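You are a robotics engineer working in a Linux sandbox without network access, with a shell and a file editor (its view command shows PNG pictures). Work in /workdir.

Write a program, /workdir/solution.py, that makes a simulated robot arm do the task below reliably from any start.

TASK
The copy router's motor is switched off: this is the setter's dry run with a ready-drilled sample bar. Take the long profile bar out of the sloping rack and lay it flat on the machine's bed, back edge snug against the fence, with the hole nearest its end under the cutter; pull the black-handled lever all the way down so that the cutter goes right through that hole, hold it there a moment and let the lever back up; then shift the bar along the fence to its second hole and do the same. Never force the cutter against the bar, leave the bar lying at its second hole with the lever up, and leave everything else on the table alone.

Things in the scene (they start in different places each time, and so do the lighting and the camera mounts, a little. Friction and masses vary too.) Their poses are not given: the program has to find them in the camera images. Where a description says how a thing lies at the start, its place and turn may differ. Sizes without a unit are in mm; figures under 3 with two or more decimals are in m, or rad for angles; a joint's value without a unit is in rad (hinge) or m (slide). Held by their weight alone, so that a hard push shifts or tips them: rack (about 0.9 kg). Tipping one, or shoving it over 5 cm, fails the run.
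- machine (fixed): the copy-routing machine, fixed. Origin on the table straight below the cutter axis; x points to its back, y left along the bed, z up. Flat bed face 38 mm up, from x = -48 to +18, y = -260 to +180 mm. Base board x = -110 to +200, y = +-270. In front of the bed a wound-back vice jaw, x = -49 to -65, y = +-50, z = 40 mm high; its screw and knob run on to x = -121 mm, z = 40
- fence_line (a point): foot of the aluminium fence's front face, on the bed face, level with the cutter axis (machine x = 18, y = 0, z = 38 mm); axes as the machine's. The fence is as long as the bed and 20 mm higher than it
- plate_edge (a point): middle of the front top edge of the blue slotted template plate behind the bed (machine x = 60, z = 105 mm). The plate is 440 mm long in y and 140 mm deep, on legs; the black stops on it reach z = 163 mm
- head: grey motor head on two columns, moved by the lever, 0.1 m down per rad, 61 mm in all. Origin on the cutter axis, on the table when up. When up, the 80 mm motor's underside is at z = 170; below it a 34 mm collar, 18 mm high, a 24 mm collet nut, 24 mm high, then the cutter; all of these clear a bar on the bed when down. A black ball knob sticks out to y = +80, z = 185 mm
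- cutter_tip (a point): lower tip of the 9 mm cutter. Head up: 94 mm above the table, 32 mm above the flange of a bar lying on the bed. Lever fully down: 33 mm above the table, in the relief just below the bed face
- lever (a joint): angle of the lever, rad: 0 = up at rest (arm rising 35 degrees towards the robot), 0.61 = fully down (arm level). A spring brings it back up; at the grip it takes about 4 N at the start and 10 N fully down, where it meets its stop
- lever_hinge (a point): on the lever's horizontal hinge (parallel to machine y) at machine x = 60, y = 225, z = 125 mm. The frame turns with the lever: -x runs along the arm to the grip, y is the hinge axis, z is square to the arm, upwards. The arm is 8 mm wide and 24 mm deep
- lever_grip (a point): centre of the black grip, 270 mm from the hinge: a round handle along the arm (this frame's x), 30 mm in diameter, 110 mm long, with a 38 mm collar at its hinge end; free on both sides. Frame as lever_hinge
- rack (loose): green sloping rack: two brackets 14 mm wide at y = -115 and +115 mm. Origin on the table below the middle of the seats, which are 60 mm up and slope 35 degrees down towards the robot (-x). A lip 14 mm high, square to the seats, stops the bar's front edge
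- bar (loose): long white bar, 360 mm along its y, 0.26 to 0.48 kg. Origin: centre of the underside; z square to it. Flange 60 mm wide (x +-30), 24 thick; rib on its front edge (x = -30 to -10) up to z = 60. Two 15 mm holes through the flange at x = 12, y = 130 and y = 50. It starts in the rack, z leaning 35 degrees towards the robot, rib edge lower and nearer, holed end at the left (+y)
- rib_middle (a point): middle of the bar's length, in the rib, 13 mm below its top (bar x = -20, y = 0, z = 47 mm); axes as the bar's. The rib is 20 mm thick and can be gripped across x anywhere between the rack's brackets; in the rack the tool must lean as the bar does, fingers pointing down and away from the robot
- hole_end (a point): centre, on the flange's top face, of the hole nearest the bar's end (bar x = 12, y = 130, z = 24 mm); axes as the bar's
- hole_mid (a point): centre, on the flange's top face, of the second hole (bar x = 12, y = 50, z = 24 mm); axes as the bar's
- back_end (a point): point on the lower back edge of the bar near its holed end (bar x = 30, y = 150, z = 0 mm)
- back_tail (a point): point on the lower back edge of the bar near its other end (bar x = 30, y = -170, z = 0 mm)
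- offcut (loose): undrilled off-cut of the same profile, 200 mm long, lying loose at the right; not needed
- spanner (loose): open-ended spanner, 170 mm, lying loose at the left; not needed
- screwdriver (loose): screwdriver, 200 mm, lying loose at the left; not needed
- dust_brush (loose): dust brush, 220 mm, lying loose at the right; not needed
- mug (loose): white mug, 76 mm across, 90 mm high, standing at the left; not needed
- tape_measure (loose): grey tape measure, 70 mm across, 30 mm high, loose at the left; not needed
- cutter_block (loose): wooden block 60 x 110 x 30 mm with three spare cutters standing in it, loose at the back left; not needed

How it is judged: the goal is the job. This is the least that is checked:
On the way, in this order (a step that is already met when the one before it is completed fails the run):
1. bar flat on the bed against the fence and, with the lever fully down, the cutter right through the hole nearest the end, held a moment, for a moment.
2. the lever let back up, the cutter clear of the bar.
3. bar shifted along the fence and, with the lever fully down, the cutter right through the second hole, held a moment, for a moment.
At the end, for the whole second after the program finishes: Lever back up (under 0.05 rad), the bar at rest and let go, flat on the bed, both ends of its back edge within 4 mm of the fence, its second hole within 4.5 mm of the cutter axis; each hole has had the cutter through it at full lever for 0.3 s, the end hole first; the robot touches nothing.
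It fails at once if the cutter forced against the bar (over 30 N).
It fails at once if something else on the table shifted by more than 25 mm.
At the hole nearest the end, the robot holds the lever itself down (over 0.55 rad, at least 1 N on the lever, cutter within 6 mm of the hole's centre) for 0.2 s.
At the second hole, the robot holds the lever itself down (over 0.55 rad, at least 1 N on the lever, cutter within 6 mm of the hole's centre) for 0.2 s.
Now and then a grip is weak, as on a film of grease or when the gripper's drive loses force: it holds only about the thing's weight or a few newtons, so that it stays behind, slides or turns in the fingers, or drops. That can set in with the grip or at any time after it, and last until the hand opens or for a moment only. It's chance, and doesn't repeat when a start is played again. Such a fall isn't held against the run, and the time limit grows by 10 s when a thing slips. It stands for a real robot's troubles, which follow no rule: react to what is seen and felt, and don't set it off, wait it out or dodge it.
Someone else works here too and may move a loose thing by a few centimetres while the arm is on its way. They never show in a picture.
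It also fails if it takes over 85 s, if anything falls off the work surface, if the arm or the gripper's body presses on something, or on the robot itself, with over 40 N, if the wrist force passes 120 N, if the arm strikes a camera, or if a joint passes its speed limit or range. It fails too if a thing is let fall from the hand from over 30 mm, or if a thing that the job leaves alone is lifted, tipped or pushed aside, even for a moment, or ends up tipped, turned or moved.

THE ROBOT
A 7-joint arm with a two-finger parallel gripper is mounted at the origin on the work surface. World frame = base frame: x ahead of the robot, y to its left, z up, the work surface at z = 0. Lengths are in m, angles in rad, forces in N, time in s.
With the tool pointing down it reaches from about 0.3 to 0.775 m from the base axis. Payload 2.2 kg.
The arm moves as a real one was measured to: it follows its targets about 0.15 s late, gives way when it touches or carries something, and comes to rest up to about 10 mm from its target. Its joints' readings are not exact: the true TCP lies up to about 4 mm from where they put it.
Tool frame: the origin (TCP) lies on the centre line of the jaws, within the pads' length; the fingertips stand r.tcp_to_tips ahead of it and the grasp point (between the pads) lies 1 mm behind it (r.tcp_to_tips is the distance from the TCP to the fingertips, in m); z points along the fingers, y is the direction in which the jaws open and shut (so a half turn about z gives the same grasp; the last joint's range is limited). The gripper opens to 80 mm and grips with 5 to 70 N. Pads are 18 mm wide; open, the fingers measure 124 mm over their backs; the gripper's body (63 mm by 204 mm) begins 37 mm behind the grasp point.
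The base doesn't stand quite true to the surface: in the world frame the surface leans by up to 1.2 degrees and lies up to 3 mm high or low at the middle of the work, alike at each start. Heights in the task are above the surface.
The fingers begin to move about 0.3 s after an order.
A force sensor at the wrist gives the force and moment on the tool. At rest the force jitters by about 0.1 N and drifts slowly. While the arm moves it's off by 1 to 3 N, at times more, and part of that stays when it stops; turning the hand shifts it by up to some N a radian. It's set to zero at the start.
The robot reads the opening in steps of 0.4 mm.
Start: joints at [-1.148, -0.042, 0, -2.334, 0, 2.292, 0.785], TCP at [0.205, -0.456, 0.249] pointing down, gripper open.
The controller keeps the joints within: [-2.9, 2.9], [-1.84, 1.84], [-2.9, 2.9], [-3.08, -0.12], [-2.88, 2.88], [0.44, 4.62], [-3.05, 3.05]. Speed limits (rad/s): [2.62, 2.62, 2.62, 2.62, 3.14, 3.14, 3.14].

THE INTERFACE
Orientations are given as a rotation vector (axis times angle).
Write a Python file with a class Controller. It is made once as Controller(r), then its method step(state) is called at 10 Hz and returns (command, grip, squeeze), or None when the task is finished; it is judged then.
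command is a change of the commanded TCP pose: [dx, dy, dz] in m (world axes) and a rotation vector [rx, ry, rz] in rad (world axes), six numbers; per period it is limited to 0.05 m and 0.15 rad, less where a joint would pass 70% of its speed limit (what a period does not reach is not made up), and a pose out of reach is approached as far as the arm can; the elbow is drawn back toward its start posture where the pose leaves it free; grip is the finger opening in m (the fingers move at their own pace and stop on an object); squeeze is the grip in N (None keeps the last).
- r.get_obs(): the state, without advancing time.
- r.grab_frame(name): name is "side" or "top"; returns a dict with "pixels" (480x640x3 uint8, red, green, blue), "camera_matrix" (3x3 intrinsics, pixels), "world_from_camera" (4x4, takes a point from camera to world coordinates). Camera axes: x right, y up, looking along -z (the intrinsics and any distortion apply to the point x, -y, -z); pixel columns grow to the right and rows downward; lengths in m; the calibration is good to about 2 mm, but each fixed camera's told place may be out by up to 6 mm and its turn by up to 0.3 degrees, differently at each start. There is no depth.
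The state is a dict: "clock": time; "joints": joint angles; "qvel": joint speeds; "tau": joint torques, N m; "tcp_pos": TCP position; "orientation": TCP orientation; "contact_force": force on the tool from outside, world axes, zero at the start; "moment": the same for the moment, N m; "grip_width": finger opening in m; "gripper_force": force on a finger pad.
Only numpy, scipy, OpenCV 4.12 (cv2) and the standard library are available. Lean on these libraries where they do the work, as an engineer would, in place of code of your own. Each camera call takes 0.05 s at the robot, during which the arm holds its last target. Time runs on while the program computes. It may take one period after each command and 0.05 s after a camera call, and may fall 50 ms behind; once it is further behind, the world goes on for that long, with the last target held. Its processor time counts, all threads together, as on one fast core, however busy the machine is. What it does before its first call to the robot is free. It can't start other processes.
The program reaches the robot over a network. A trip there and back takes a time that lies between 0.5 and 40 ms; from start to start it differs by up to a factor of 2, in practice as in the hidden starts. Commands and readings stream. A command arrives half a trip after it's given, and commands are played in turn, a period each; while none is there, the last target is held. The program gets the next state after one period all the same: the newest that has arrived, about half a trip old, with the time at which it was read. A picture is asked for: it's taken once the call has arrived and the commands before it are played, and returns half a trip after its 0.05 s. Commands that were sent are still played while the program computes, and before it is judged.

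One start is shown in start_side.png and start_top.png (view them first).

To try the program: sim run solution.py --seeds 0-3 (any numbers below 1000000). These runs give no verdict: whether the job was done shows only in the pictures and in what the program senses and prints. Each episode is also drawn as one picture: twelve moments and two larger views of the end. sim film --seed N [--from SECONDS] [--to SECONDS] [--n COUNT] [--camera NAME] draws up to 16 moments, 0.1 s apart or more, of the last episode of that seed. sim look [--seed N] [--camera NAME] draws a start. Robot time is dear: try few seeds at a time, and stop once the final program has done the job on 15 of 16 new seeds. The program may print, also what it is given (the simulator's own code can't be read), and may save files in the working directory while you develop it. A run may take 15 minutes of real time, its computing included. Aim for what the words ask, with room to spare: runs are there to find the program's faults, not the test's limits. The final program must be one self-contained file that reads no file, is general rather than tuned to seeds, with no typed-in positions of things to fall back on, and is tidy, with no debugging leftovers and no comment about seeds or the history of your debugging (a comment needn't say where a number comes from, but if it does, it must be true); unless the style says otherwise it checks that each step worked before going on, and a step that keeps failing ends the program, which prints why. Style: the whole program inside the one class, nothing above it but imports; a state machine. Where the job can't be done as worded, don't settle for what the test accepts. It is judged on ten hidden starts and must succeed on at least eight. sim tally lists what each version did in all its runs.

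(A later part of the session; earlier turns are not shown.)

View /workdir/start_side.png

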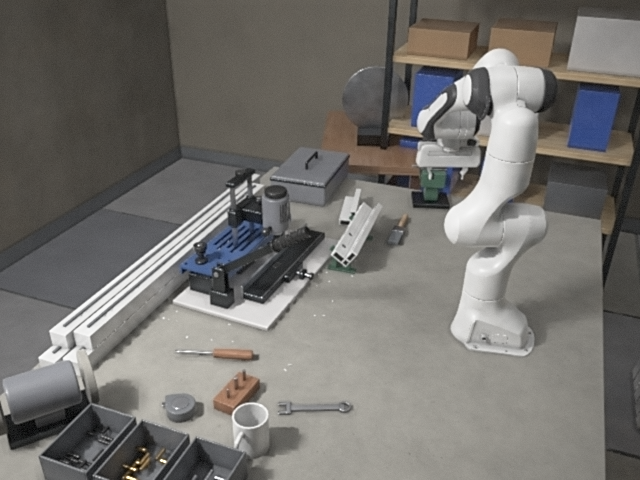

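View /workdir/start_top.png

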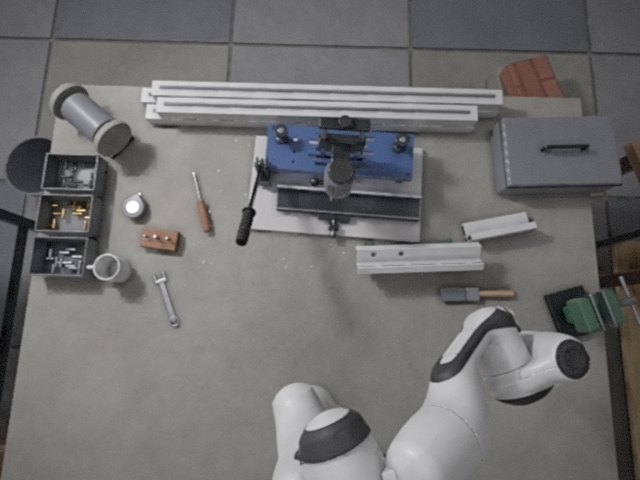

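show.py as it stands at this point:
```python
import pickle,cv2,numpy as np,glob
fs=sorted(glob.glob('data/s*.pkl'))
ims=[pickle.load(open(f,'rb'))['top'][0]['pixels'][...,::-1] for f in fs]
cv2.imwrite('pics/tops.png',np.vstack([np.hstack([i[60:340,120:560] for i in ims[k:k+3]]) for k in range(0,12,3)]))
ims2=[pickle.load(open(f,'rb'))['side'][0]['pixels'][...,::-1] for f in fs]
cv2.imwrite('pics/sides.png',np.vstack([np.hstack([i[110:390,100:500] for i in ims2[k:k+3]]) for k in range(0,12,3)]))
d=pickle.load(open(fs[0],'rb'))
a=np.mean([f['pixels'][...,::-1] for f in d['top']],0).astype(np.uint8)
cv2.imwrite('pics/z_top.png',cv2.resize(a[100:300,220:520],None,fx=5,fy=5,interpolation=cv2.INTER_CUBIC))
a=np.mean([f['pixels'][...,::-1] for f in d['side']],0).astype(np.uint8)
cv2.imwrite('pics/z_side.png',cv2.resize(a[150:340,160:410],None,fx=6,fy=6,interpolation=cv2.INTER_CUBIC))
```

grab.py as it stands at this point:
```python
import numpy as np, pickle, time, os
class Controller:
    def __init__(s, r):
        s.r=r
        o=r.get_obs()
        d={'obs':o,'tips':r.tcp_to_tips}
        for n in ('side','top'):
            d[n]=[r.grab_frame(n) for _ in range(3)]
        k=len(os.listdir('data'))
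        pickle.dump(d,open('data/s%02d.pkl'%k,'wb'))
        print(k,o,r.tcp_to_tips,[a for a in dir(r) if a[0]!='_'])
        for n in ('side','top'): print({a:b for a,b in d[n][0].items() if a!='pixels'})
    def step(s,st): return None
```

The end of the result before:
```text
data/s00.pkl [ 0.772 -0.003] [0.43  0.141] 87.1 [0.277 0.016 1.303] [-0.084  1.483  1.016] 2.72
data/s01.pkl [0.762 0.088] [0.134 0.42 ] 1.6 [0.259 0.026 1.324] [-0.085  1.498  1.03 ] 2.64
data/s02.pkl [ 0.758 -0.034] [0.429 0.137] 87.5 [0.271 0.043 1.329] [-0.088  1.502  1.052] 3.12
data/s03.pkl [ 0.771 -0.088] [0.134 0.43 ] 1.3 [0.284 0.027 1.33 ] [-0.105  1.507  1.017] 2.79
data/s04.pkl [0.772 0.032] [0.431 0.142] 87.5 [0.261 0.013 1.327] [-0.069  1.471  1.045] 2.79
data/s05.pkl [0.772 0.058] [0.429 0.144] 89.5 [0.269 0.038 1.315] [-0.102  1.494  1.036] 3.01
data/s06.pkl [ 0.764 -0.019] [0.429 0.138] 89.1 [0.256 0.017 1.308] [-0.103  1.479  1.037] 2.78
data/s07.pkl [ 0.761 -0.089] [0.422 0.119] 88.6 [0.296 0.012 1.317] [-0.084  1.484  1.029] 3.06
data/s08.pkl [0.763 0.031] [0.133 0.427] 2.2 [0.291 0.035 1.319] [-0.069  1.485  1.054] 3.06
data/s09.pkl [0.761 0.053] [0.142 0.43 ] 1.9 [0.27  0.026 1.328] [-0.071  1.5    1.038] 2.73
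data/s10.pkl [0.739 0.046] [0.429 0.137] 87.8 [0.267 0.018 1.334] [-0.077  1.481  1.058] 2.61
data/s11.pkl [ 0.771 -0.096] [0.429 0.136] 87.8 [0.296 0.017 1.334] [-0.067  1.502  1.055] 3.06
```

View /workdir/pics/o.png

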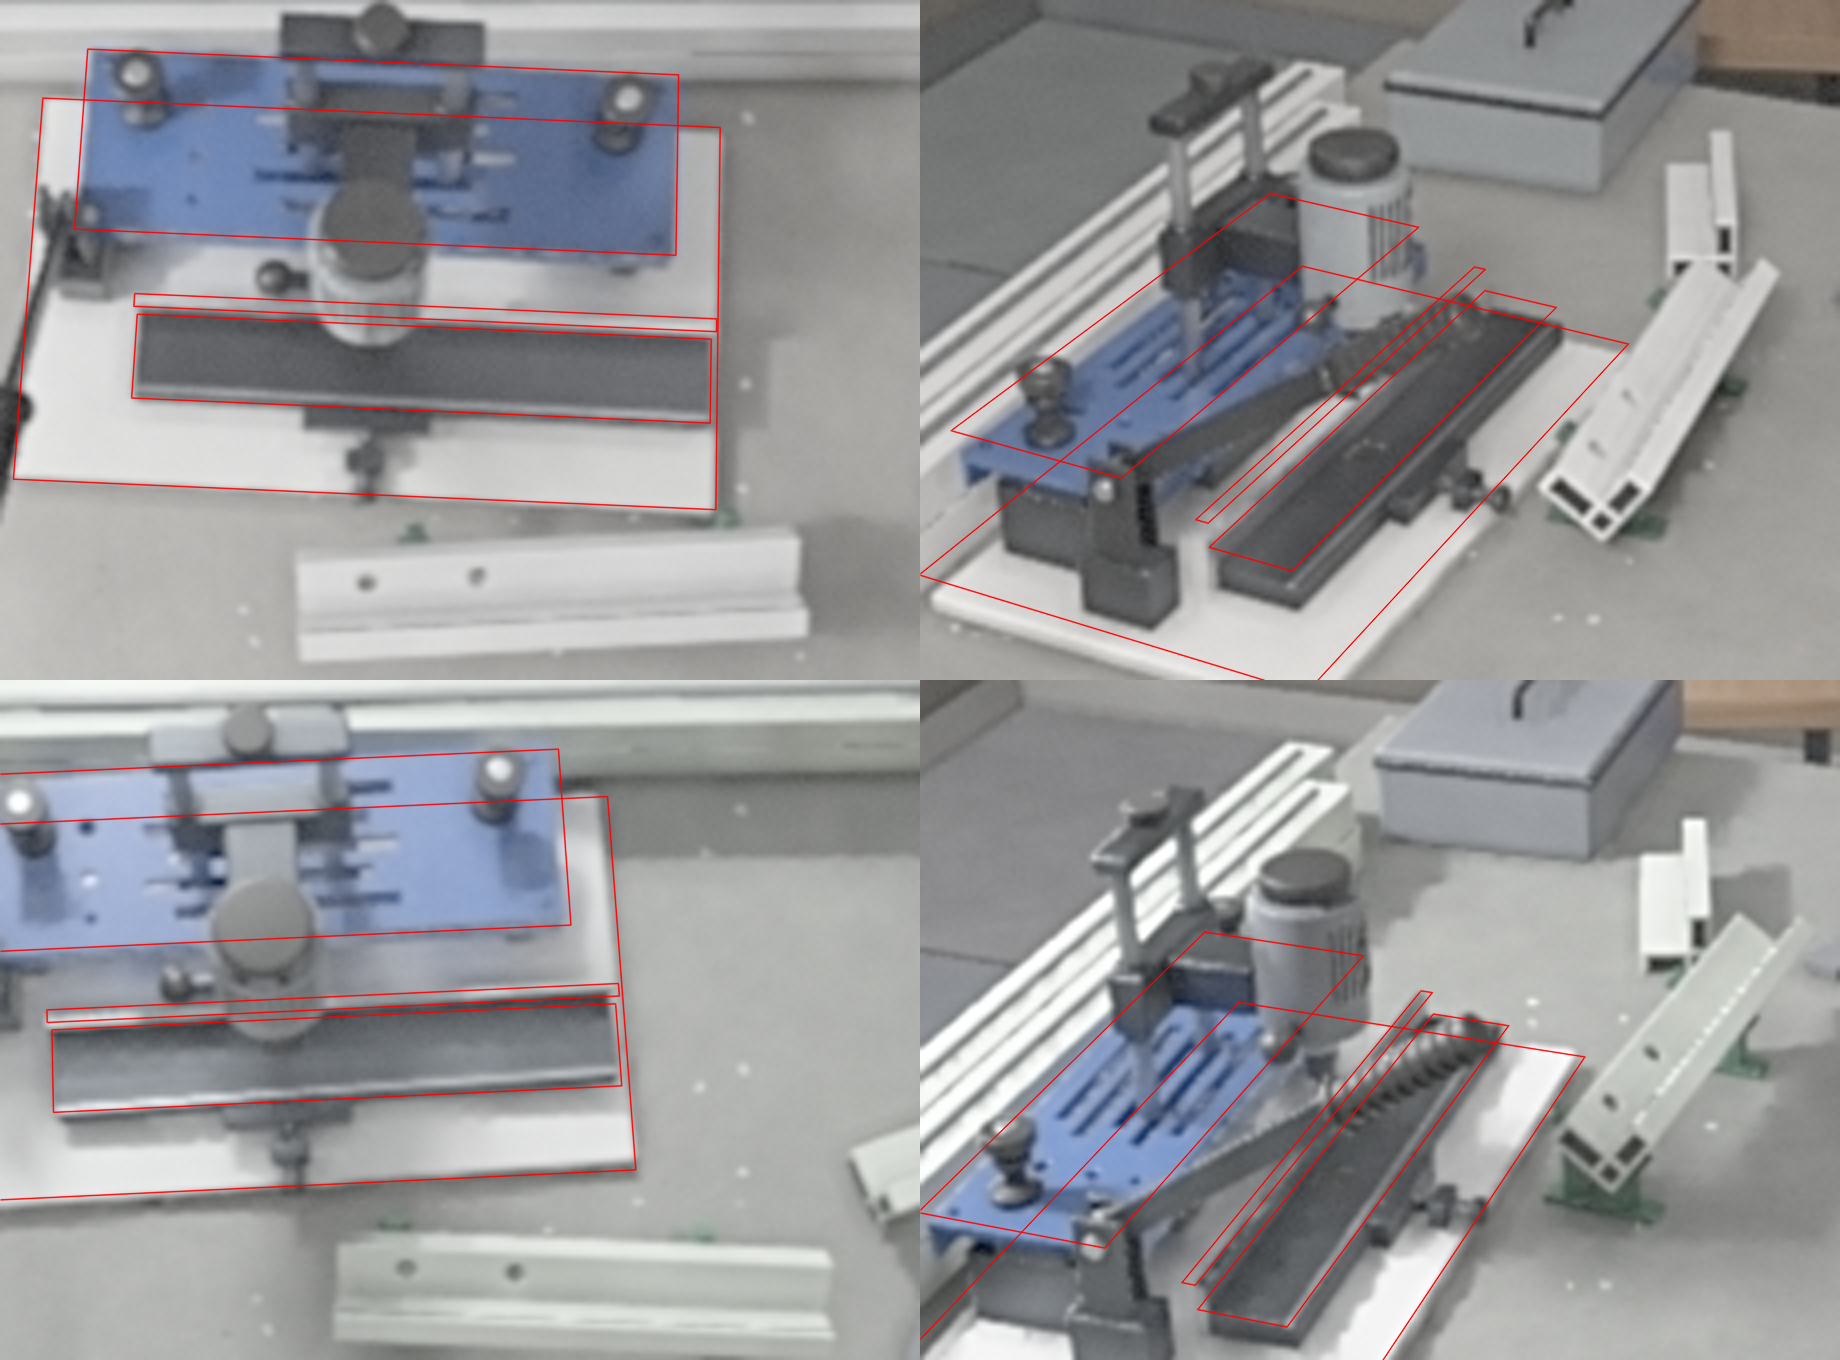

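```bash
cd /workdir; cat > vis.py <<'E'
import cv2
import numpy as np
from scipy.optimize import least_squares
from scipy.spatial.transform import Rotation as Rot
class V:
    CAMS=("top","side")
    @staticmethod
    def pose(p=(0,0,0), rotvec=(0,0,0)):
        T=np.eye(4); T[:3,:3]=cv2.Rodrigues(np.array(rotvec,float))[0]; T[:3,3]=p
        return T
    @staticmethod
    def apply(T,P): return np.asarray(P)@T[:3,:3].T+T[:3,3]
    @staticmethod
    def project(K,cam,P):
        c=(P-cam[:3,3])@cam[:3,:3]
        return K[:2,2]+K[0,0]*c[...,:2]*(-1,1)/c[...,2:]
def channels(pix):
    im=pix.astype(np.float32)
    g=im@np.float32([.299,.587,.114])
    return g,(im[...,2]-im[...,0])/(g+20)*100
def samp(img,uv):
    uv=uv.astype(np.float32)
    return cv2.remap(img,uv[...,0],uv[...,1],cv2.INTER_CUBIC,borderMode=cv2.BORDER_REPLICATE)
E
cat > rect.py <<'E'
import pickle,glob,sys
from vis import *
# rough fit then rectified averages
def edges(t):
    E=[]
    def add(name,cams,a,b,inw,pol): E.append((name,cams,np.array(a)/1e3,np.array(b)/1e3,np.array(inw)/1e3,pol))
    add('boardF1','t',(-110,-265,t),(-110,-30,t),(1,0,0),1)
    add('boardF2','t',(-110,30,t),(-110,205,t),(1,0,0),1)
    add('boardR','t',(-105,-270,t),(195,-270,t),(0,1,0),1)
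    add('boardL','t',(110,270,t),(195,270,t),(0,-1,0),1)
    add('boardL2','t',(-105,270,t),(-70,270,t),(0,-1,0),1)
    add('bedL','t',(-42,180,38),(12,180,38),(0,-1,0),-1)
    add('bedR','t',(-42,-260,38),(12,-260,38),(0,1,0),-1)
    add('bedF1','ts',(-48,60,t),(-48,175,t),(0,0,1),-1)
    add('bedF2','ts',(-48,-255,t),(-48,-70,t),(0,0,1),-1)
    add('plateL','t',(120,220,105),(195,220,105),(0,-1,0),-1)
    add('plateR','t',(65,-220,105),(195,-220,105),(0,1,0),-1)
    add('plateB1','ts',(200,90,105),(200,150,105),(-1,0,0),-1)
    add('plateB2','t',(200,-150,105),(200,-90,105),(-1,0,0),-1)
    add('plateB3','s',(200,-40,105),(200,90,105),(-1,0,0),-1)
    add('bedLs','s',(-45,180,t),(15,180,t),(0,0,1),-1)
    add('bedRs','s',(-45,-260,38),(10,-260,38),(0,1,0),-1)
    add('boardLs','s',(-105,270,0),(195,270,0),(0,0,1),1)
    add('boardFs','s',(-110,50,0),(-110,265,0),(0,0,1),1)
    add('boardBs','s',(200,215,t),(200,265,t),(-1,0,0),1)
    add('boardRs','s',(-105,-270,t),(-65,-270,t),(0,1,0),1)
    return E
def fit(d,t=14):
    f=d['top'][0];K=f['camera_matrix'];T=f['world_from_camera']
    G={n:channels(np.mean([g['pixels'] for g in d[n]],0)) for n in V.CAMS}
    m=cv2.morphologyEx((G['top'][1]>28).astype(np.uint8),cv2.MORPH_OPEN,np.ones((3,3)))
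    v,u=np.nonzero(m);dd=np.c_[(u-K[0,2])/K[0,0],-(v-K[1,2])/K[0,0],-np.ones(len(u))]@T[:3,:3].T
    P=T[:3,3]+dd*((.105-T[2,3])/dd[:,2])[:,None]
    r=cv2.minAreaRect(P[:,:2].astype(np.float32));yaw=np.radians((r[2]+45)%90-45)
    M0=V.pose(np.r_[r[0],0],(0,0,yaw))@V.pose((-.13,0,0))
    x=np.zeros(18)
    def un(x): return M0@V.pose(x[:3],x[3:6]),{n:d[n][0]['world_from_camera']@V.pose(x[6+6*i:9+6*i],x[9+6*i:12+6*i]) for i,n in enumerate(V.CAMS)}
    sig=np.r_[[.05]*2,.01,.02,.02,.1,([.003]*3+[.003]*3)*2]
    for it,rng in enumerate((2.5,2.5,2,1.5)):
        M,C=un(x);obs={}
        for n in V.CAMS:
            K=d[n][0]['camera_matrix'];P=[];D=[];I=[];pol=[];nm=[]
            for name,c,a,b,inw,p in edges(t):
                if n[0] in c:
                    k=int(np.linalg.norm(b-a)/.006)+1
                    P+=list(np.linspace(a,b,k));D+=[(b-a)*1e-3]*k;I+=[inw]*k;pol+=[p]*k;nm+=[name]*k
            P,D,I,pol,nm=map(np.array,(P,D,I,pol,nm))
            pr=lambda Q:V.project(K,C[n],V.apply(M,Q))
            uv=pr(P);tt=pr(P+D)-uv;tt/=np.linalg.norm(tt,axis=1)[:,None];nn=tt[:,::-1]*(1,-1)
            nn*=(np.sign(((pr(P+I)-uv)*nn).sum(1))*pol)[:,None]
            g=cv2.GaussianBlur(G[n][0],(0,0),.6)
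            if it==0:
                sh=np.mgrid[-9:10,-9:10].reshape(2,-1).T
                q=uv[None]+sh[:,None]
                s=np.tanh((samp(g,q+nn)-samp(g,q-nn))/30).mean(1);uv=uv+sh[s.argmax()]
            s=np.arange(-rng,rng+.01,.125);q=uv[:,None]+s[None,:,None]*nn[:,None]
            gr=samp(g,q+.7*nn[:,None])-samp(g,q-.7*nn[:,None]);k=gr.argmax(1);ok=(k>0)&(k<len(s)-1)&(gr.max(1)>6)
            obs[n]=(P[ok],q[np.arange(len(k)),k][ok],nn[ok],nm[ok],pol[ok])
        def res(x,split=False):
            M,C=un(x);r=[((V.project(d[n][0]['camera_matrix'],C[n],V.apply(M,o[0]))-o[1])*o[2]).sum(1) for n,o in obs.items()]
            return r if split else np.r_[np.concatenate(r),x/sig*.5]
        x=least_squares(res,x,loss='soft_l1',f_scale=.4,x_scale=sig).x
    out={}
    for (n,o),r in zip(obs.items(),res(x,True)):
        for k in set(o[3]): out[n[0]+':'+k]=np.median((r*o[4])[o[3]==k])
    return un(x),x,out
if __name__=='__main__':
  np.set_printoptions(precision=1,suppress=True,linewidth=200)
  ds=[pickle.load(open(fn,'rb')) for fn in sorted(glob.glob('data/s*.pkl'))]
  O=[];acc={}
  for d in ds:
    (M,C),x,out=fit(d,float(sys.argv[1]));O.append(out)
    print(M[:3,3]*1e3,M[:2,2]*57.3,x[6:]*1e3)
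    for n in V.CAMS:
        K=d[n][0]['camera_matrix'];im=np.mean([g['pixels'][...,::-1] for g in d[n]],0).astype(np.float32)
        yy,xx=np.meshgrid(np.arange(350,-350,-.5),np.arange(330,-250,-.5))
        if n=='top': P=np.stack([xx,yy,0*xx+38],-1)/1e3
        else:
            xx,zz=np.meshgrid(np.arange(300,-280,-.5),np.arange(550,-150,-.5));P=np.stack([xx,0*xx+225,zz],-1)/1e3
        acc.setdefault(n,[]).append(samp(im,V.project(K,C[n],V.apply(M,P))))
  for k in sorted(O[0]): a=np.array([o.get(k,np.nan) for o in O]);print(k,'%.2f +- %.2f'%(np.nanmean(a),np.nanstd(a)))
  for n in acc: cv2.imwrite('pics/avg_%s.png'%n,255*(np.clip(np.mean(acc[n],0),0,255)/255)**.75)
E
python3 rect.py 14
```

View /workdir/pics/avg_top.png

View /workdir/pics/avg_side.png

```text
[643.4  -3.4  -5.5] [1.4 0.3] [ 1.2  2.4 -2.5 -1.1 -3.6 -5.5  1.9  0.8 21.4  5.1  1.  -2.7]
[630.  126.3   7.6] [ 0.9 -2.1] [  0.7  -1.   11.7  -0.7  29.7  -1.2  -1.8 -20.1  -1.4  -1.    6.9   2.3]
[636.1 -35.8  -4.4] [1.1 0.4] [ 0.7  5.9 -4.9  0.6 -3.9 -8.2  5.4  1.1 18.9  2.7 -0.6 -1. ]
[640.6 -78.9   4.8] [ 0.6 -0.7] [ -1.7   0.4   7.6   0.2   8.8  -7.    0.5  -2.8 -27.8  -2.7   1.1   1.1]
[651.1  39.8  -9.2] [ 1.2 -0.3] [ 0.7  2.4  0.2  2.3  0.9 -2.4  1.7 -0.6  1.1  1.3 -1.4  0.7]
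[647.8  75.8  -2.8] [ 0.9 -0.6] [ 2.1  0.9  2.4  1.5 10.5 -3.2  0.1 -5.   0.7  0.4  0.3  3.8]
[636.1  17.3   7.5] [ 0.4 -1.3] [-1.1  0.3 13.   0.4 23.8 -2.4  0.3 -3.6 -9.  -2.9  0.5  1.4]
[640.9 -93.8  -2. ] [0.8 0.2] [ 1.8  3.4 -1.4  2.  -2.3 -8.   2.  -0.1 13.5  0.5 -0.4  0.4]
[637.8  13.2  -3.9] [1.3 0.6] [ 1.7  2.2 -1.6 -0.4 -6.7 -5.1  1.5  0.3 14.7  0.8  1.1 -1.2]
[635.3  44.   -8.6] [1.3 0.6] [ 0.9  3.3 -2.6  0.1 -2.1 -6.6  2.6  0.9 24.4  6.7  0.  -1.2]
[624.7  46.2  -3.8] [1.8 0.4] [  1.   11.7  -2.6   2.   -2.8 -12.4   5.6   0.6  22.3   1.2  -1.   -0.3]
[644.7 -77.1  -3.9] [ 0.8 -0.7] [ -4.    0.3   2.1   0.6   7.6  -3.    0.8  -0.2 -10.8   0.1   0.2   1. ]
s:bedF1 0.96 +- 0.42
s:bedF2 0.14 +- 0.10
s:bedLs -0.02 +- 0.13
s:bedRs -0.29 +- 0.22
s:boardBs -0.15 +- 0.15
s:boardFs -0.33 +- 0.12
s:boardLs -0.01 +- 0.04
s:boardRs 0.25 +- 0.17
s:plateB1 -0.10 +- 0.43
s:plateB3 0.23 +- 0.30
t:bedF1 -0.30 +- 0.26
t:bedF2 -0.24 +- 0.10
t:bedL -0.40 +- 0.20
t:bedR -0.64 +- 0.12
t:boardF1 0.20 +- 0.12
t:boardF2 0.13 +- 0.13
t:boardL 0.22 +- 0.18
t:boardL2 0.26 +- 0.57
t:boardR 0.10 +- 0.05
t:plateB1 -0.00 +- 0.14
t:plateB2 0.12 +- 0.45
t:plateL -0.17 +- 0.10
t:plateR -0.19 +- 0.15
[ WARN:0@10.594] global loadsave.cpp:1063 imwrite_ Unsupported depth image for selected encoder is fallbacked to CV_8U.
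```

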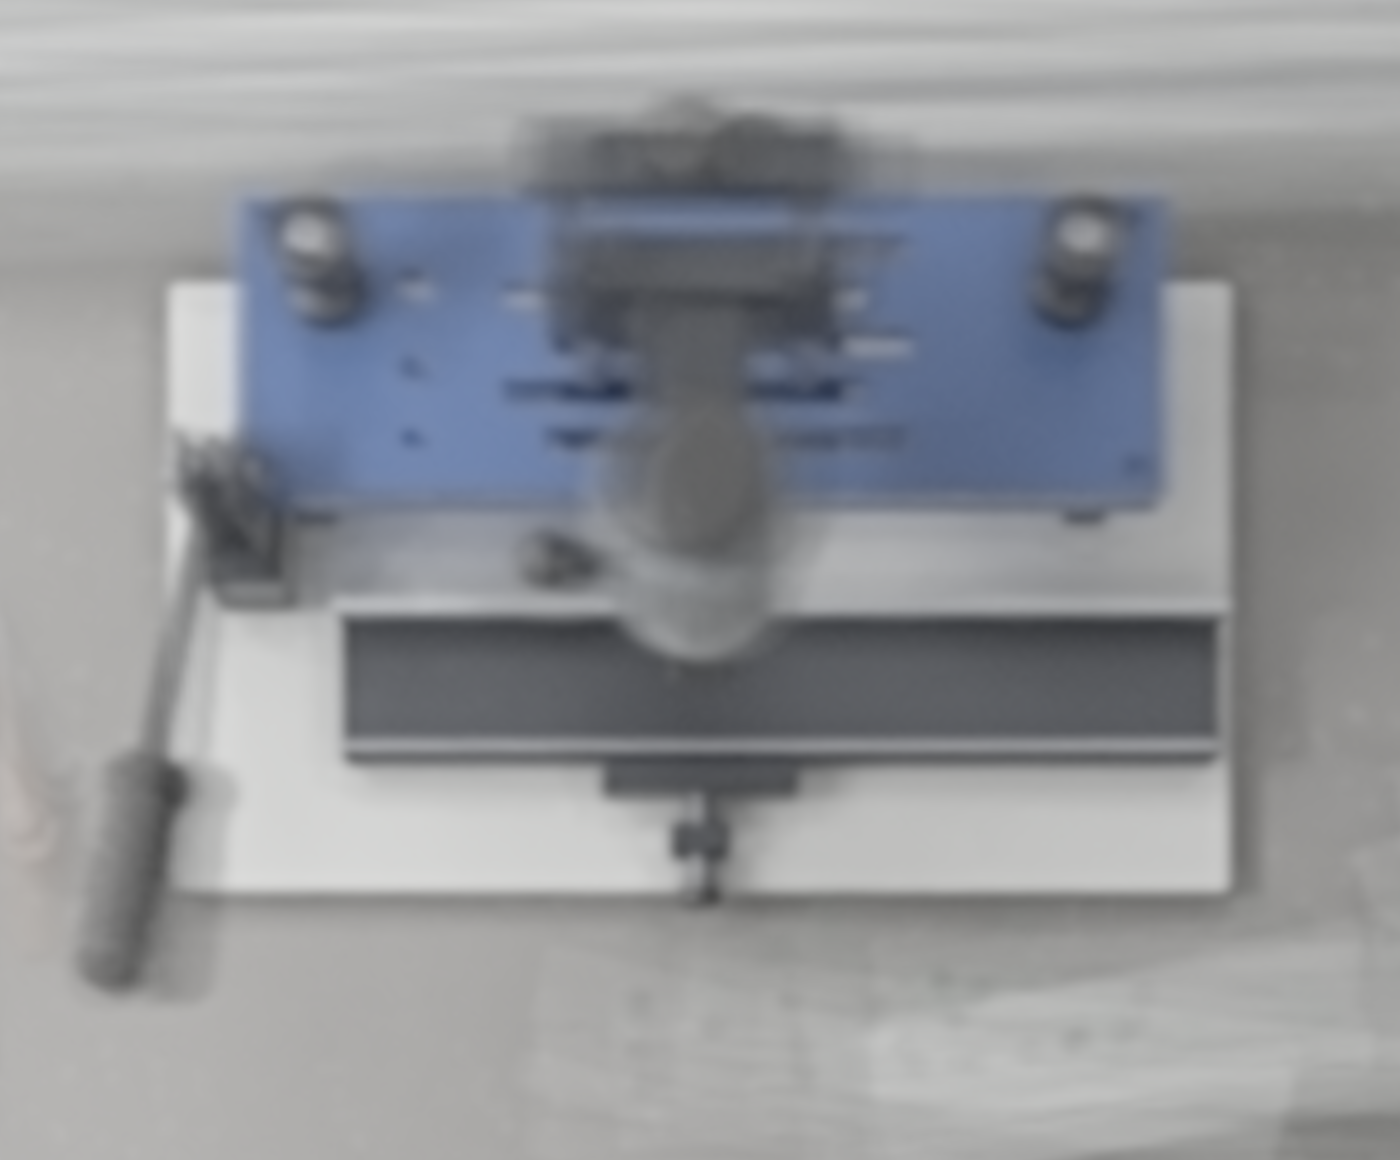

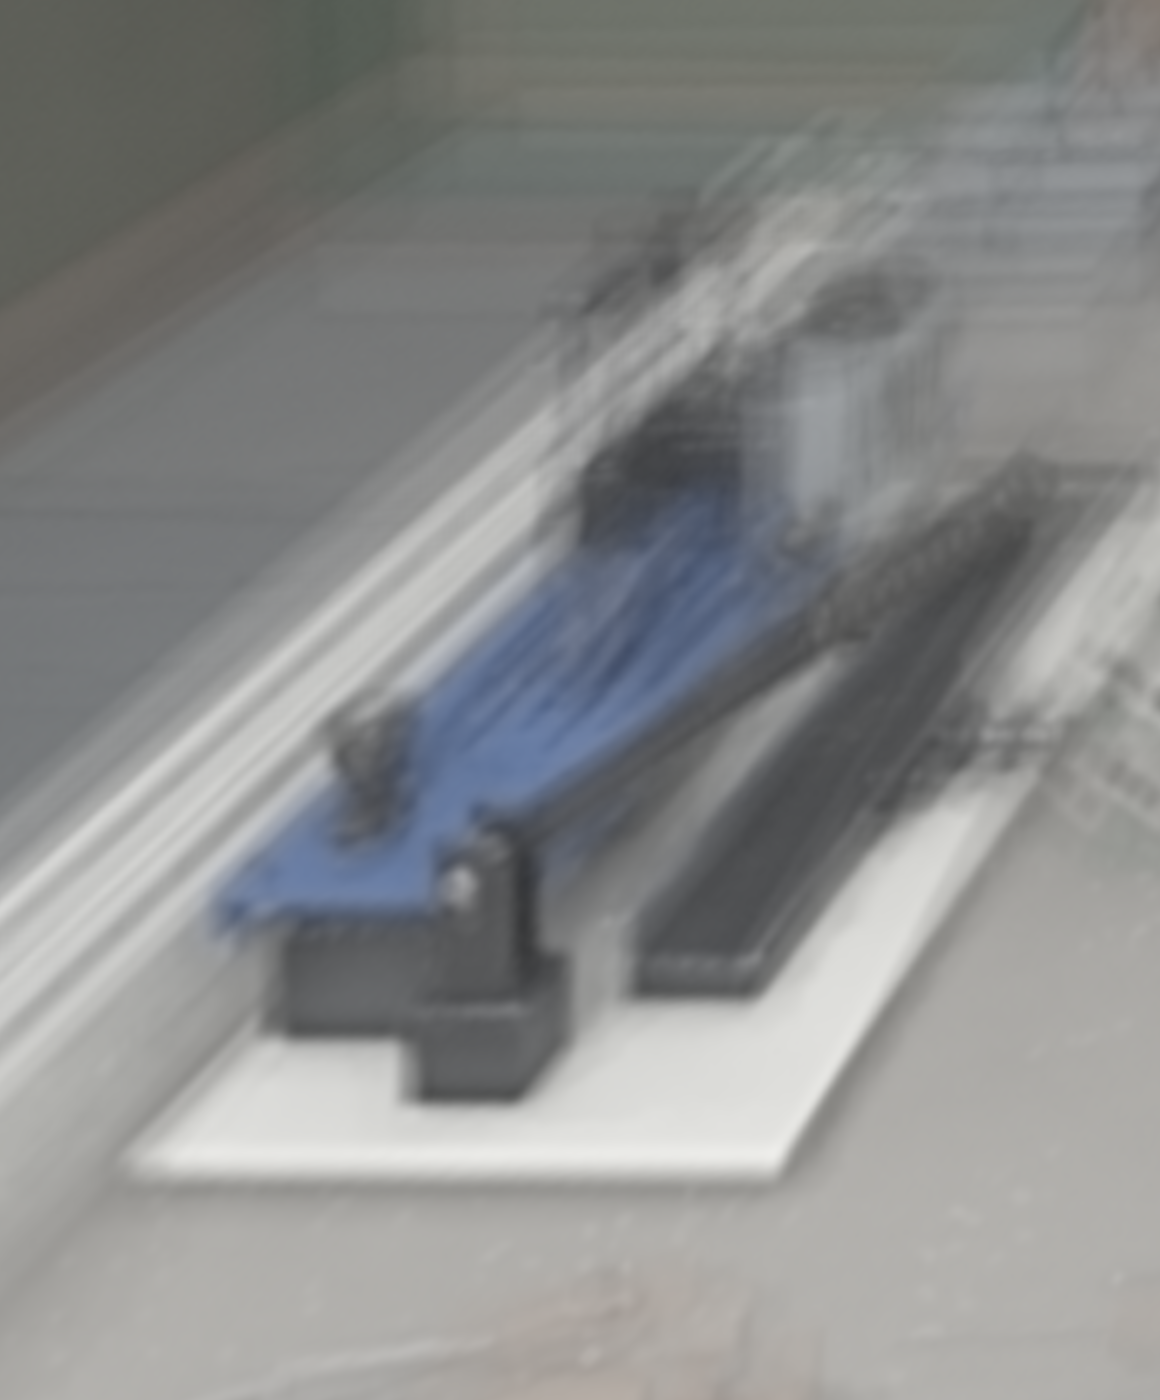

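```bash
cd /workdir; cat > dist.py <<'E'
import pickle,glob
from vis import *
def line(g,a,b,pol,rng=7):
    a=np.array(a,float);b=np.array(b,float);n=(b-a)[::-1]*(1,-1);n/=np.linalg.norm(n)
    p=np.linspace(a,b,120);s=np.arange(-rng,rng,.1);q=p[:,None]+s[None,:,None]*n
    gr=pol*(samp(g,q+.7*n)-samp(g,q-.7*n));o=s[gr.argmax(1)];t=np.linspace(-1,1,120)
    f=least_squares(lambda c:np.polyval(c,t)-o,[0,np.polyfit(t,o,1)[0],np.median(o)],loss='cauchy',f_scale=.3)
    return f.x.round(2),np.median(abs(f.fun)).round(2)
for k in range(6):
    d=pickle.load(open('data/s%02d.pkl'%k,'rb'))
    g=cv2.GaussianBlur(channels(np.mean([f['pixels'] for f in d['top']],0))[0],(0,0),.8)
    ls=cv2.createLineSegmentDetector().detect(g.astype(np.uint8))[0][:,0]
    L=np.hypot(*(ls[:,:2]-ls[:,2:]).T)
    for l in ls[np.argsort(-L)[:4]]: print(k,'top',l.round(),line(g,l[:2],l[2:],1,2.5),line(g,l[:2],l[2:],-1,2.5)[1])
    g=cv2.GaussianBlur(channels(np.mean([f['pixels'] for f in d['side']],0))[0],(0,0),.8)
    ls=cv2.createLineSegmentDetector().detect(g.astype(np.uint8))[0][:,0]
    L=np.hypot(*(ls[:,:2]-ls[:,2:]).T)
    for l in ls[np.argsort(-L)[:3]]: print(k,'side',l.round(),line(g,l[:2],l[2:],1,2.5))
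    print(d['top'][0]['camera_matrix'][[0,0,1],[0,2,2]],d['side'][0]['camera_matrix'][[0,0,1],[0,2,2]])
E
python3 dist.py
sed -i "s/g=cv2.GaussianBlur(G\[n\]\[0\],(0,0),.6)/g=cv2.GaussianBlur(255*(G[n][0]\/255)**float(sys.argv[2]),(0,0),.6)/; s/return r if split else np.r_\[np.concatenate(r),x\/sig\*.5\]/r=r if split else np.concatenate(r); return r if split else np.r_[.35*r\/(1+(r\/.5)**2)**.25,x\/sig*.4]/; s/loss='soft_l1',f_scale=.4,//" rect.py
for a in "14 2.2" "18 2.2" "18 1"; do echo $a; python3 rect.py $a 2>/dev/null; done
```

```text
0 top [494.  74. 142.  75.] (array([ 0.04, -0.23,  0.29]), np.float64(0.03)) 0.0
0 top [488.  83. 151.  84.] (array([-0.42,  0.14, -0.05]), np.float64(0.08)) 0.0
0 top [151.  79. 488.  79.] (array([-0.03, -0.12, -0.3 ]), np.float64(0.03)) 0.0
0 top [144.  89. 468.  89.] (array([ 0.24,  0.11, -0.42]), np.float64(0.03)) 0.0
0 side [611. 478. 608. 267.] (array([-0.35, -0.02, -0.04]), np.float64(0.15))
0 side [221. 204.  54. 332.] (array([ 0.03, -0.09,  0.51]), np.float64(0.06))
0 side [ 68. 326. 221. 208.] (array([-0.01, -0.01, -0.1 ]), np.float64(0.09))
[427.29771141 312.04674121 239.39172068] [630.84675367 326.50621993 248.50718941]
1 top [489.  77. 147.  83.] (array([0.07, 0.01, 0.25]), np.float64(0.15)) 0.0
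1 top [153.  89. 483.  82.] (array([ 0.38,  0.06, -0.66]), np.float64(0.28)) 0.01
1 top [483.  87. 156.  93.] (array([ 0.03,  0.08, -0.52]), np.float64(0.28)) 0.0
1 top [466.  95. 153. 100.] (array([-0.02, -0.01, -0.17]), np.float64(0.09)) 0.0
1 side [186. 158.  -0. 278.] (array([ 0.16, -0.04, -0.02]), np.float64(0.09))
1 side [206. 217.  61. 339.] (array([ 0.09, -0.11,  0.26]), np.float64(0.07))
1 side [617. 478. 608. 297.] (array([ 0.13,  0.08, -0.12]), np.float64(0.17))
[427.29771141 312.04674121 239.39172068] [630.84675367 326.50621993 248.50718941]
2 top [492.  83. 148.  73.] (array([ 0.13, -0.03,  0.24]), np.float64(0.18)) 0.0
2 top [487.  92. 156.  82.] (array([ 0.02, -0.01, -0.34]), np.float64(0.16)) 0.0
2 top [156.  78. 487.  88.] (array([ 0.13, -0.01, -0.45]), np.float64(0.22)) 0.0
2 top [467.  99. 153.  91.] (array([-0.01, -0.02, -0.12]), np.float64(0.13)) 0.0
2 side [231. 198.  60. 334.] (array([-0.04, -0.08,  0.51]), np.float64(0.05))
2 side [ 75. 327. 232. 201.] (array([-0.01, -0.01, -0.15]), np.float64(0.05))
2 side [232. 206.  77. 331.] (array([-0.01, -0.08, -0.19]), np.float64(0.05))
[427.29771141 312.04674121 239.39172068] [630.84675367 326.50621993 248.50718941]
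3 top [508.  72. 161.  67.] (array([0.14, 0.01, 0.23]), np.float64(0.17)) 0.0
3 top [167.  72. 503.  77.] (array([-0.15, -0.  , -0.39]), np.float64(0.2)) 0.0
3 top [502.  82. 167.  76.] (array([ 0.03, -0.04, -0.37]), np.float64(0.16)) 0.0
3 top [483.  90. 166.  84.] (array([ 0.04, -0.02, -0.18]), np.float64(0.12)) 0.0
3 side [411.   0. 638.  12.] (array([-0.23, -0.01, -0.08]), np.float64(0.18))
3 side [229. 200.  51. 336.] (array([ 0.02, -0.1 ,  0.49]), np.float64(0.06))
3 side [183. 166.   0. 273.] (array([-0.05, -0.02,  0.02]), np.float64(0.1))
[427.29771141 312.04674121 239.39172068] [630.84675367 326.50621993 248.50718941]
4 top [502.  84. 159.  81.] (array([-0.19, -0.01,  0.38]), np.float64(0.16)) 0.0
4 top [166.  86. 494.  88.] (array([ 0.08,  0.11, -0.47]), np.float64(0.19)) 0.0
4 top [494.  93. 166.  90.] (array([-0.01, -0.15, -0.37]), np.float64(0.14)) 0.0
4 top [476. 101. 164.  98.] (array([ 0.15, -0.  , -0.17]), np.float64(0.08)) 0.0
4 side [175. 167.  -0. 282.] (array([ 0.06, -0.  ,  0.06]), np.float64(0.1))
4 side [199. 215.  45. 343.] (array([-0.05, -0.13,  0.51]), np.float64(0.06))
4 side [ 59. 337. 201. 217.] (array([ 0.01, -0.01, -0.14]), np.float64(0.05))
[427.29771141 312.04674121 239.39172068] [630.84675367 326.50621993 248.50718941]
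5 top [396.  36.  37.  36.] (array([-0.06, -0.36, -0.29]), np.float64(0.14)) 0.0
5 top [491.  74. 143.  74.] (array([ 0.03, -0.1 ,  0.32]), np.float64(0.04)) 0.0
5 top [484.  83. 151.  84.] (array([-0.35, -0.13, -0.1 ]), np.float64(0.09)) 0.0
5 top [151.  80. 484.  79.] (array([-0.02, -0.08, -0.23]), np.float64(0.03)) 0.0
5 side [185. 167.  -0. 286.] (array([ 0.  , -0.01, -0.06]), np.float64(0.06))
5 side [205. 225.  58. 347.] (array([ 0.  , -0.17,  0.35]), np.float64(0.06))
5 side [612. 478. 605. 297.] (array([-0.31, -0.06, -0.05]), np.float64(0.17))
[427.29771141 312.04674121 239.39172068] [630.84675367 326.50621993 248.50718941]
14 2.2
[642.6   0.8  -5.5] [ 1.3 -0.3] [ 1.2  0.4 -1.7 -0.4 -1.2 -2.   0.2  1.2  2.1  3.3  1.8 -0.1]
[637.6  82.5  -3.8] [ 1.3 -1.2] [ 1.8  1.2  1.8  2.  -1.  -3.6  0.2 -2.4  0.9 -2.3  2.2  2.3]
[632.4 -31.4  -2.8] [ 0.8 -0.1] [ 0.9  1.3 -1.8  1.1 -1.2 -0.1  1.2  0.8  2.1  1.7 -1.7 -0.6]
[644.8 -91.4  -0.2] [ 0.8 -0.1] [-0.   1.3  0.7  1.6 -0.1 -2.8  1.1 -0.9 -0.1 -1.3  0.5  1.2]
[650.6  41.4  -8.8] [ 1.  -0.5] [-0.6  1.6  0.7  2.4  1.  -1.9  1.6 -0.1 -0.1  0.6 -1.4  1.1]
[649.3  66.4  -4.5] [ 0.7 -0.7] [-0.4  1.2  1.6  2.1  1.7 -2.1  1.  -1.1 -0.7 -0.5 -0.7  1.8]
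[642.3 -18.4  -3.7] [ 1.2 -0.1] [ 1.2  1.9 -1.1  1.9 -1.3 -0.8  1.6  0.1  2.1  0.7 -1.7 -0.2]
[639.2 -92.3  -0.7] [ 1.  -0.6] [ 2.4  1.7 -0.5  1.8 -1.6 -2.1  0.8 -1.1  2.7 -0.2  0.2  1. ]
[636.5  18.2  -3.3] [1.5 0.1] [ 2.5  0.7 -0.9  0.2 -3.1 -1.5 -0.  -0.4  2.8 -0.4  1.9 -0.2]
[633.2  49.3  -6.5] [ 1.6 -0.5] [ 0.3  0.8 -1.5  0.4  0.4 -2.3  0.9  1.4  1.5  4.2  0.4  0.4]
[619.2  54.5  -2.2] [ 1.1 -0.5] [-0.4  3.1  0.7  4.3  1.2 -3.7  2.9 -1.3  0.1 -0.9 -2.5  2.3]
[647.  -87.1  -5.2] [ 0.8 -0.4] [-1.3  1.   0.   1.3  1.7 -2.1  1.4  0.7 -0.6  2.  -0.7  1. ]
s:bedF1 0.87 +- 0.52
s:bedF2 0.16 +- 0.23
s:bedLs 0.53 +- 0.40
s:bedRs -0.05 +- 0.19
s:boardFs -0.79 +- 0.46
s:boardLs -0.07 +- 0.05
s:boardRs 0.18 +- 0.23
s:plateB1 -0.11 +- 0.52
s:plateB3 -0.02 +- 0.53
t:bedF1 0.03 +- 0.24
t:bedF2 -0.13 +- 0.17
t:bedL -0.12 +- 0.20
t:bedR -0.43 +- 0.18
t:boardF1 0.00 +- 0.15
t:boardF2 0.14 +- 0.15
t:boardL -0.06 +- 0.23
t:boardL2 -0.33 +- 0.53
t:boardR 0.10 +- 0.07
t:plateB1 -0.05 +- 0.14
t:plateB2 0.24 +- 0.36
t:plateL 0.10 +- 0.16
t:plateR -0.08 +- 0.13
18 2.2
[638.8   1.2  -7.9] [ 0.4 -0.3] [ 1.1 -1.2 -0.7 -2.1 -1.3  2.  -1.4  1.2  1.3  2.2  1.2 -1.8]
[625.7  78.7  -8. ] [ 0.9 -0.5] [ 3.  -3.   2.8 -3.2 -3.6  1.2 -4.3 -2.1  0.7 -3.8  6.7 -0.7]
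[630.3 -29.1  -3.9] [ 0.2 -0.3] [ 0.   0.4 -0.7  0.3 -0.5  1.3  0.5  0.7  0.6  0.9 -1.7 -1. ]
[644.  -89.1  -1.4] [-0.3 -0.3] [-1.1  0.5  1.6  1.   0.2  2.1  0.6 -1.  -1.5 -3.  -2.8 -0.7]
[646.6  41.7 -11.4] [-0.1 -0.4] [-0.6 -0.   1.6  0.6  0.9  2.3 -0.1 -0.1 -0.8 -0.4 -2.1 -0.7]
[649.1  65.8  -6.6] [ 0.6 -0.9] [-0.2  1.2  1.9  2.2  1.4 -1.1  1.  -1.4 -0.6 -1.1 -1.4  1.3]
[640.4 -16.7  -5.8] [ 0.2 -0.2] [ 0.4  0.9 -0.   1.  -0.8  0.9  0.7  0.   0.8 -0.2 -1.8 -0.7]
[638.5 -90.   -1. ] [ 0.7 -1. ] [ 1.5  1.5  0.1  1.8 -0.8 -2.9  0.9 -1.2  1.6 -0.4  0.6  1.6]
[635.2  20.4  -4.7] [ 0.8 -0.3] [ 1.6 -0.   0.2 -0.2 -2.2 -0.7 -0.6 -0.6  1.5 -1.   1.9 -0.1]
[633.   50.1  -7.4] [ 1.5 -0.7] [-0.   0.8 -0.9  0.6  0.9 -3.2  1.   1.   1.   3.9  1.   1.1]
[616.2  50.3  -6.6] [ 0.6 -0.3] [ 1.1  2.   0.4  2.8 -1.   0.6  1.5 -1.   1.5 -1.5 -3.3 -0.2]
[646.9 -86.7  -5.9] [ 0.8 -0.7] [-1.4  1.2  0.1  1.5  1.8 -2.3  1.6  0.7 -0.7  2.1 -0.9  1.1]
s:bedF1 0.30 +- 0.34
s:bedF2 0.17 +- 0.48
s:bedLs 1.18 +- 0.04
s:bedRs 0.19 +- 0.30
s:boardLs -0.06 +- 0.06
s:boardRs -0.32 +- 0.23
s:plateB1 0.14 +- 0.55
s:plateB3 0.13 +- 0.53
t:bedF1 0.04 +- 0.24
t:bedF2 -0.05 +- 0.17
t:bedL 0.00 +- 0.17
t:bedR -0.25 +- 0.15
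t:boardF1 0.04 +- 0.14
t:boardF2 0.08 +- 0.17
t:boardL -0.35 +- 0.19
t:boardL2 -0.25 +- 0.63
t:boardR -0.02 +- 0.07
t:plateB1 0.22 +- 0.22
t:plateB2 0.44 +- 0.22
t:plateL 0.11 +- 0.19
t:plateR 0.02 +- 0.09
18 1
[641.5   0.3  -6.5] [ 1.1 -0.3] [ 1.3  0.1 -1.7 -0.6 -1.2 -1.4 -0.1  1.3  2.3  3.4  1.8 -0.2]
[636.4  83.9  -3.2] [ 1.  -1.5] [ 1.3  1.3  1.9  2.  -0.3 -3.8  0.5 -2.3  0.5 -1.9  1.8  2.5]
[631.2 -30.4  -4.4] [ 0.3 -0.2] [ 0.6  0.8 -1.1  0.7 -0.8  0.9  0.7  0.7  1.4  1.2 -1.9 -0.9]
[645.1 -90.   -0.4] [ 0.6 -0.5] [-0.4  1.5  0.8  2.   0.6 -3.1  1.4 -0.9 -0.4 -0.9  0.   1.7]
[647.1  41.2 -11.8] [-0.1 -0.4] [-0.4  0.2  1.5  0.7  0.9  2.3  0.1 -0.2 -0.5 -0.3 -2.4 -0.8]
[649.6  66.6  -6.3] [ 0.4 -0.6] [-0.4  1.5  1.6  2.4  1.8 -2.5  1.4 -1.1 -0.6 -0.4 -0.9  2.1]
[641.1 -17.7  -5.9] [ 0.5 -0.1] [ 1.   1.3 -0.4  1.3 -1.   0.6  1.  -0.   1.5  0.2 -2.1 -0.7]
[638.5 -89.6  -1.6] [ 0.9 -0.5] [ 1.   1.5 -0.3  1.8 -0.7 -2.3  1.1 -0.5  1.3  0.1 -0.1  1.1]
[636.6  18.9  -4.4] [ 1.2 -0.1] [ 2.2  0.6 -0.5  0.4 -2.5 -1.9 -0.  -0.5  2.4 -0.3  2.   0.3]
[633.7  49.8  -9. ] [ 0.8 -0.3] [-0.1  1.1 -1.3  0.7  0.9 -3.2  1.3  1.4  1.3  4.4  0.5  1.2]
[616.8  52.8  -4.1] [ 0.6 -0.4] [ 0.4  2.3  0.7  3.3  0.6 -0.9  1.9 -1.1  0.7 -0.9 -3.2  1. ]
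[646.7 -87.1  -5.8] [ 1.  -0.5] [-1.2  1.2 -0.2  1.5  1.8 -2.5  1.6  0.8 -0.4  2.5 -0.8  1.1]
s:bedF1 0.64 +- 0.59
s:bedF2 0.25 +- 0.37
s:bedLs 0.88 +- 0.16
s:bedRs 0.21 +- 0.22
s:boardFs -0.91 +- 0.68
s:boardLs -0.10 +- 0.06
s:boardRs -0.08 +- 0.31
s:plateB1 -0.06 +- 0.57
s:plateB3 0.18 +- 0.53
t:bedF1 -0.17 +- 0.23
t:bedF2 -0.22 +- 0.09
t:bedL -0.30 +- 0.17
t:bedR -0.45 +- 0.16
t:boardF1 0.17 +- 0.16
t:boardF2 0.24 +- 0.15
t:boardL -0.13 +- 0.23
t:boardL2 0.02 +- 0.70
t:boardR 0.06 +- 0.06
t:plateB1 0.13 +- 0.15
t:plateB2 0.37 +- 0.22
t:plateL 0.02 +- 0.14
t:plateR -0.28 +- 0.20
```

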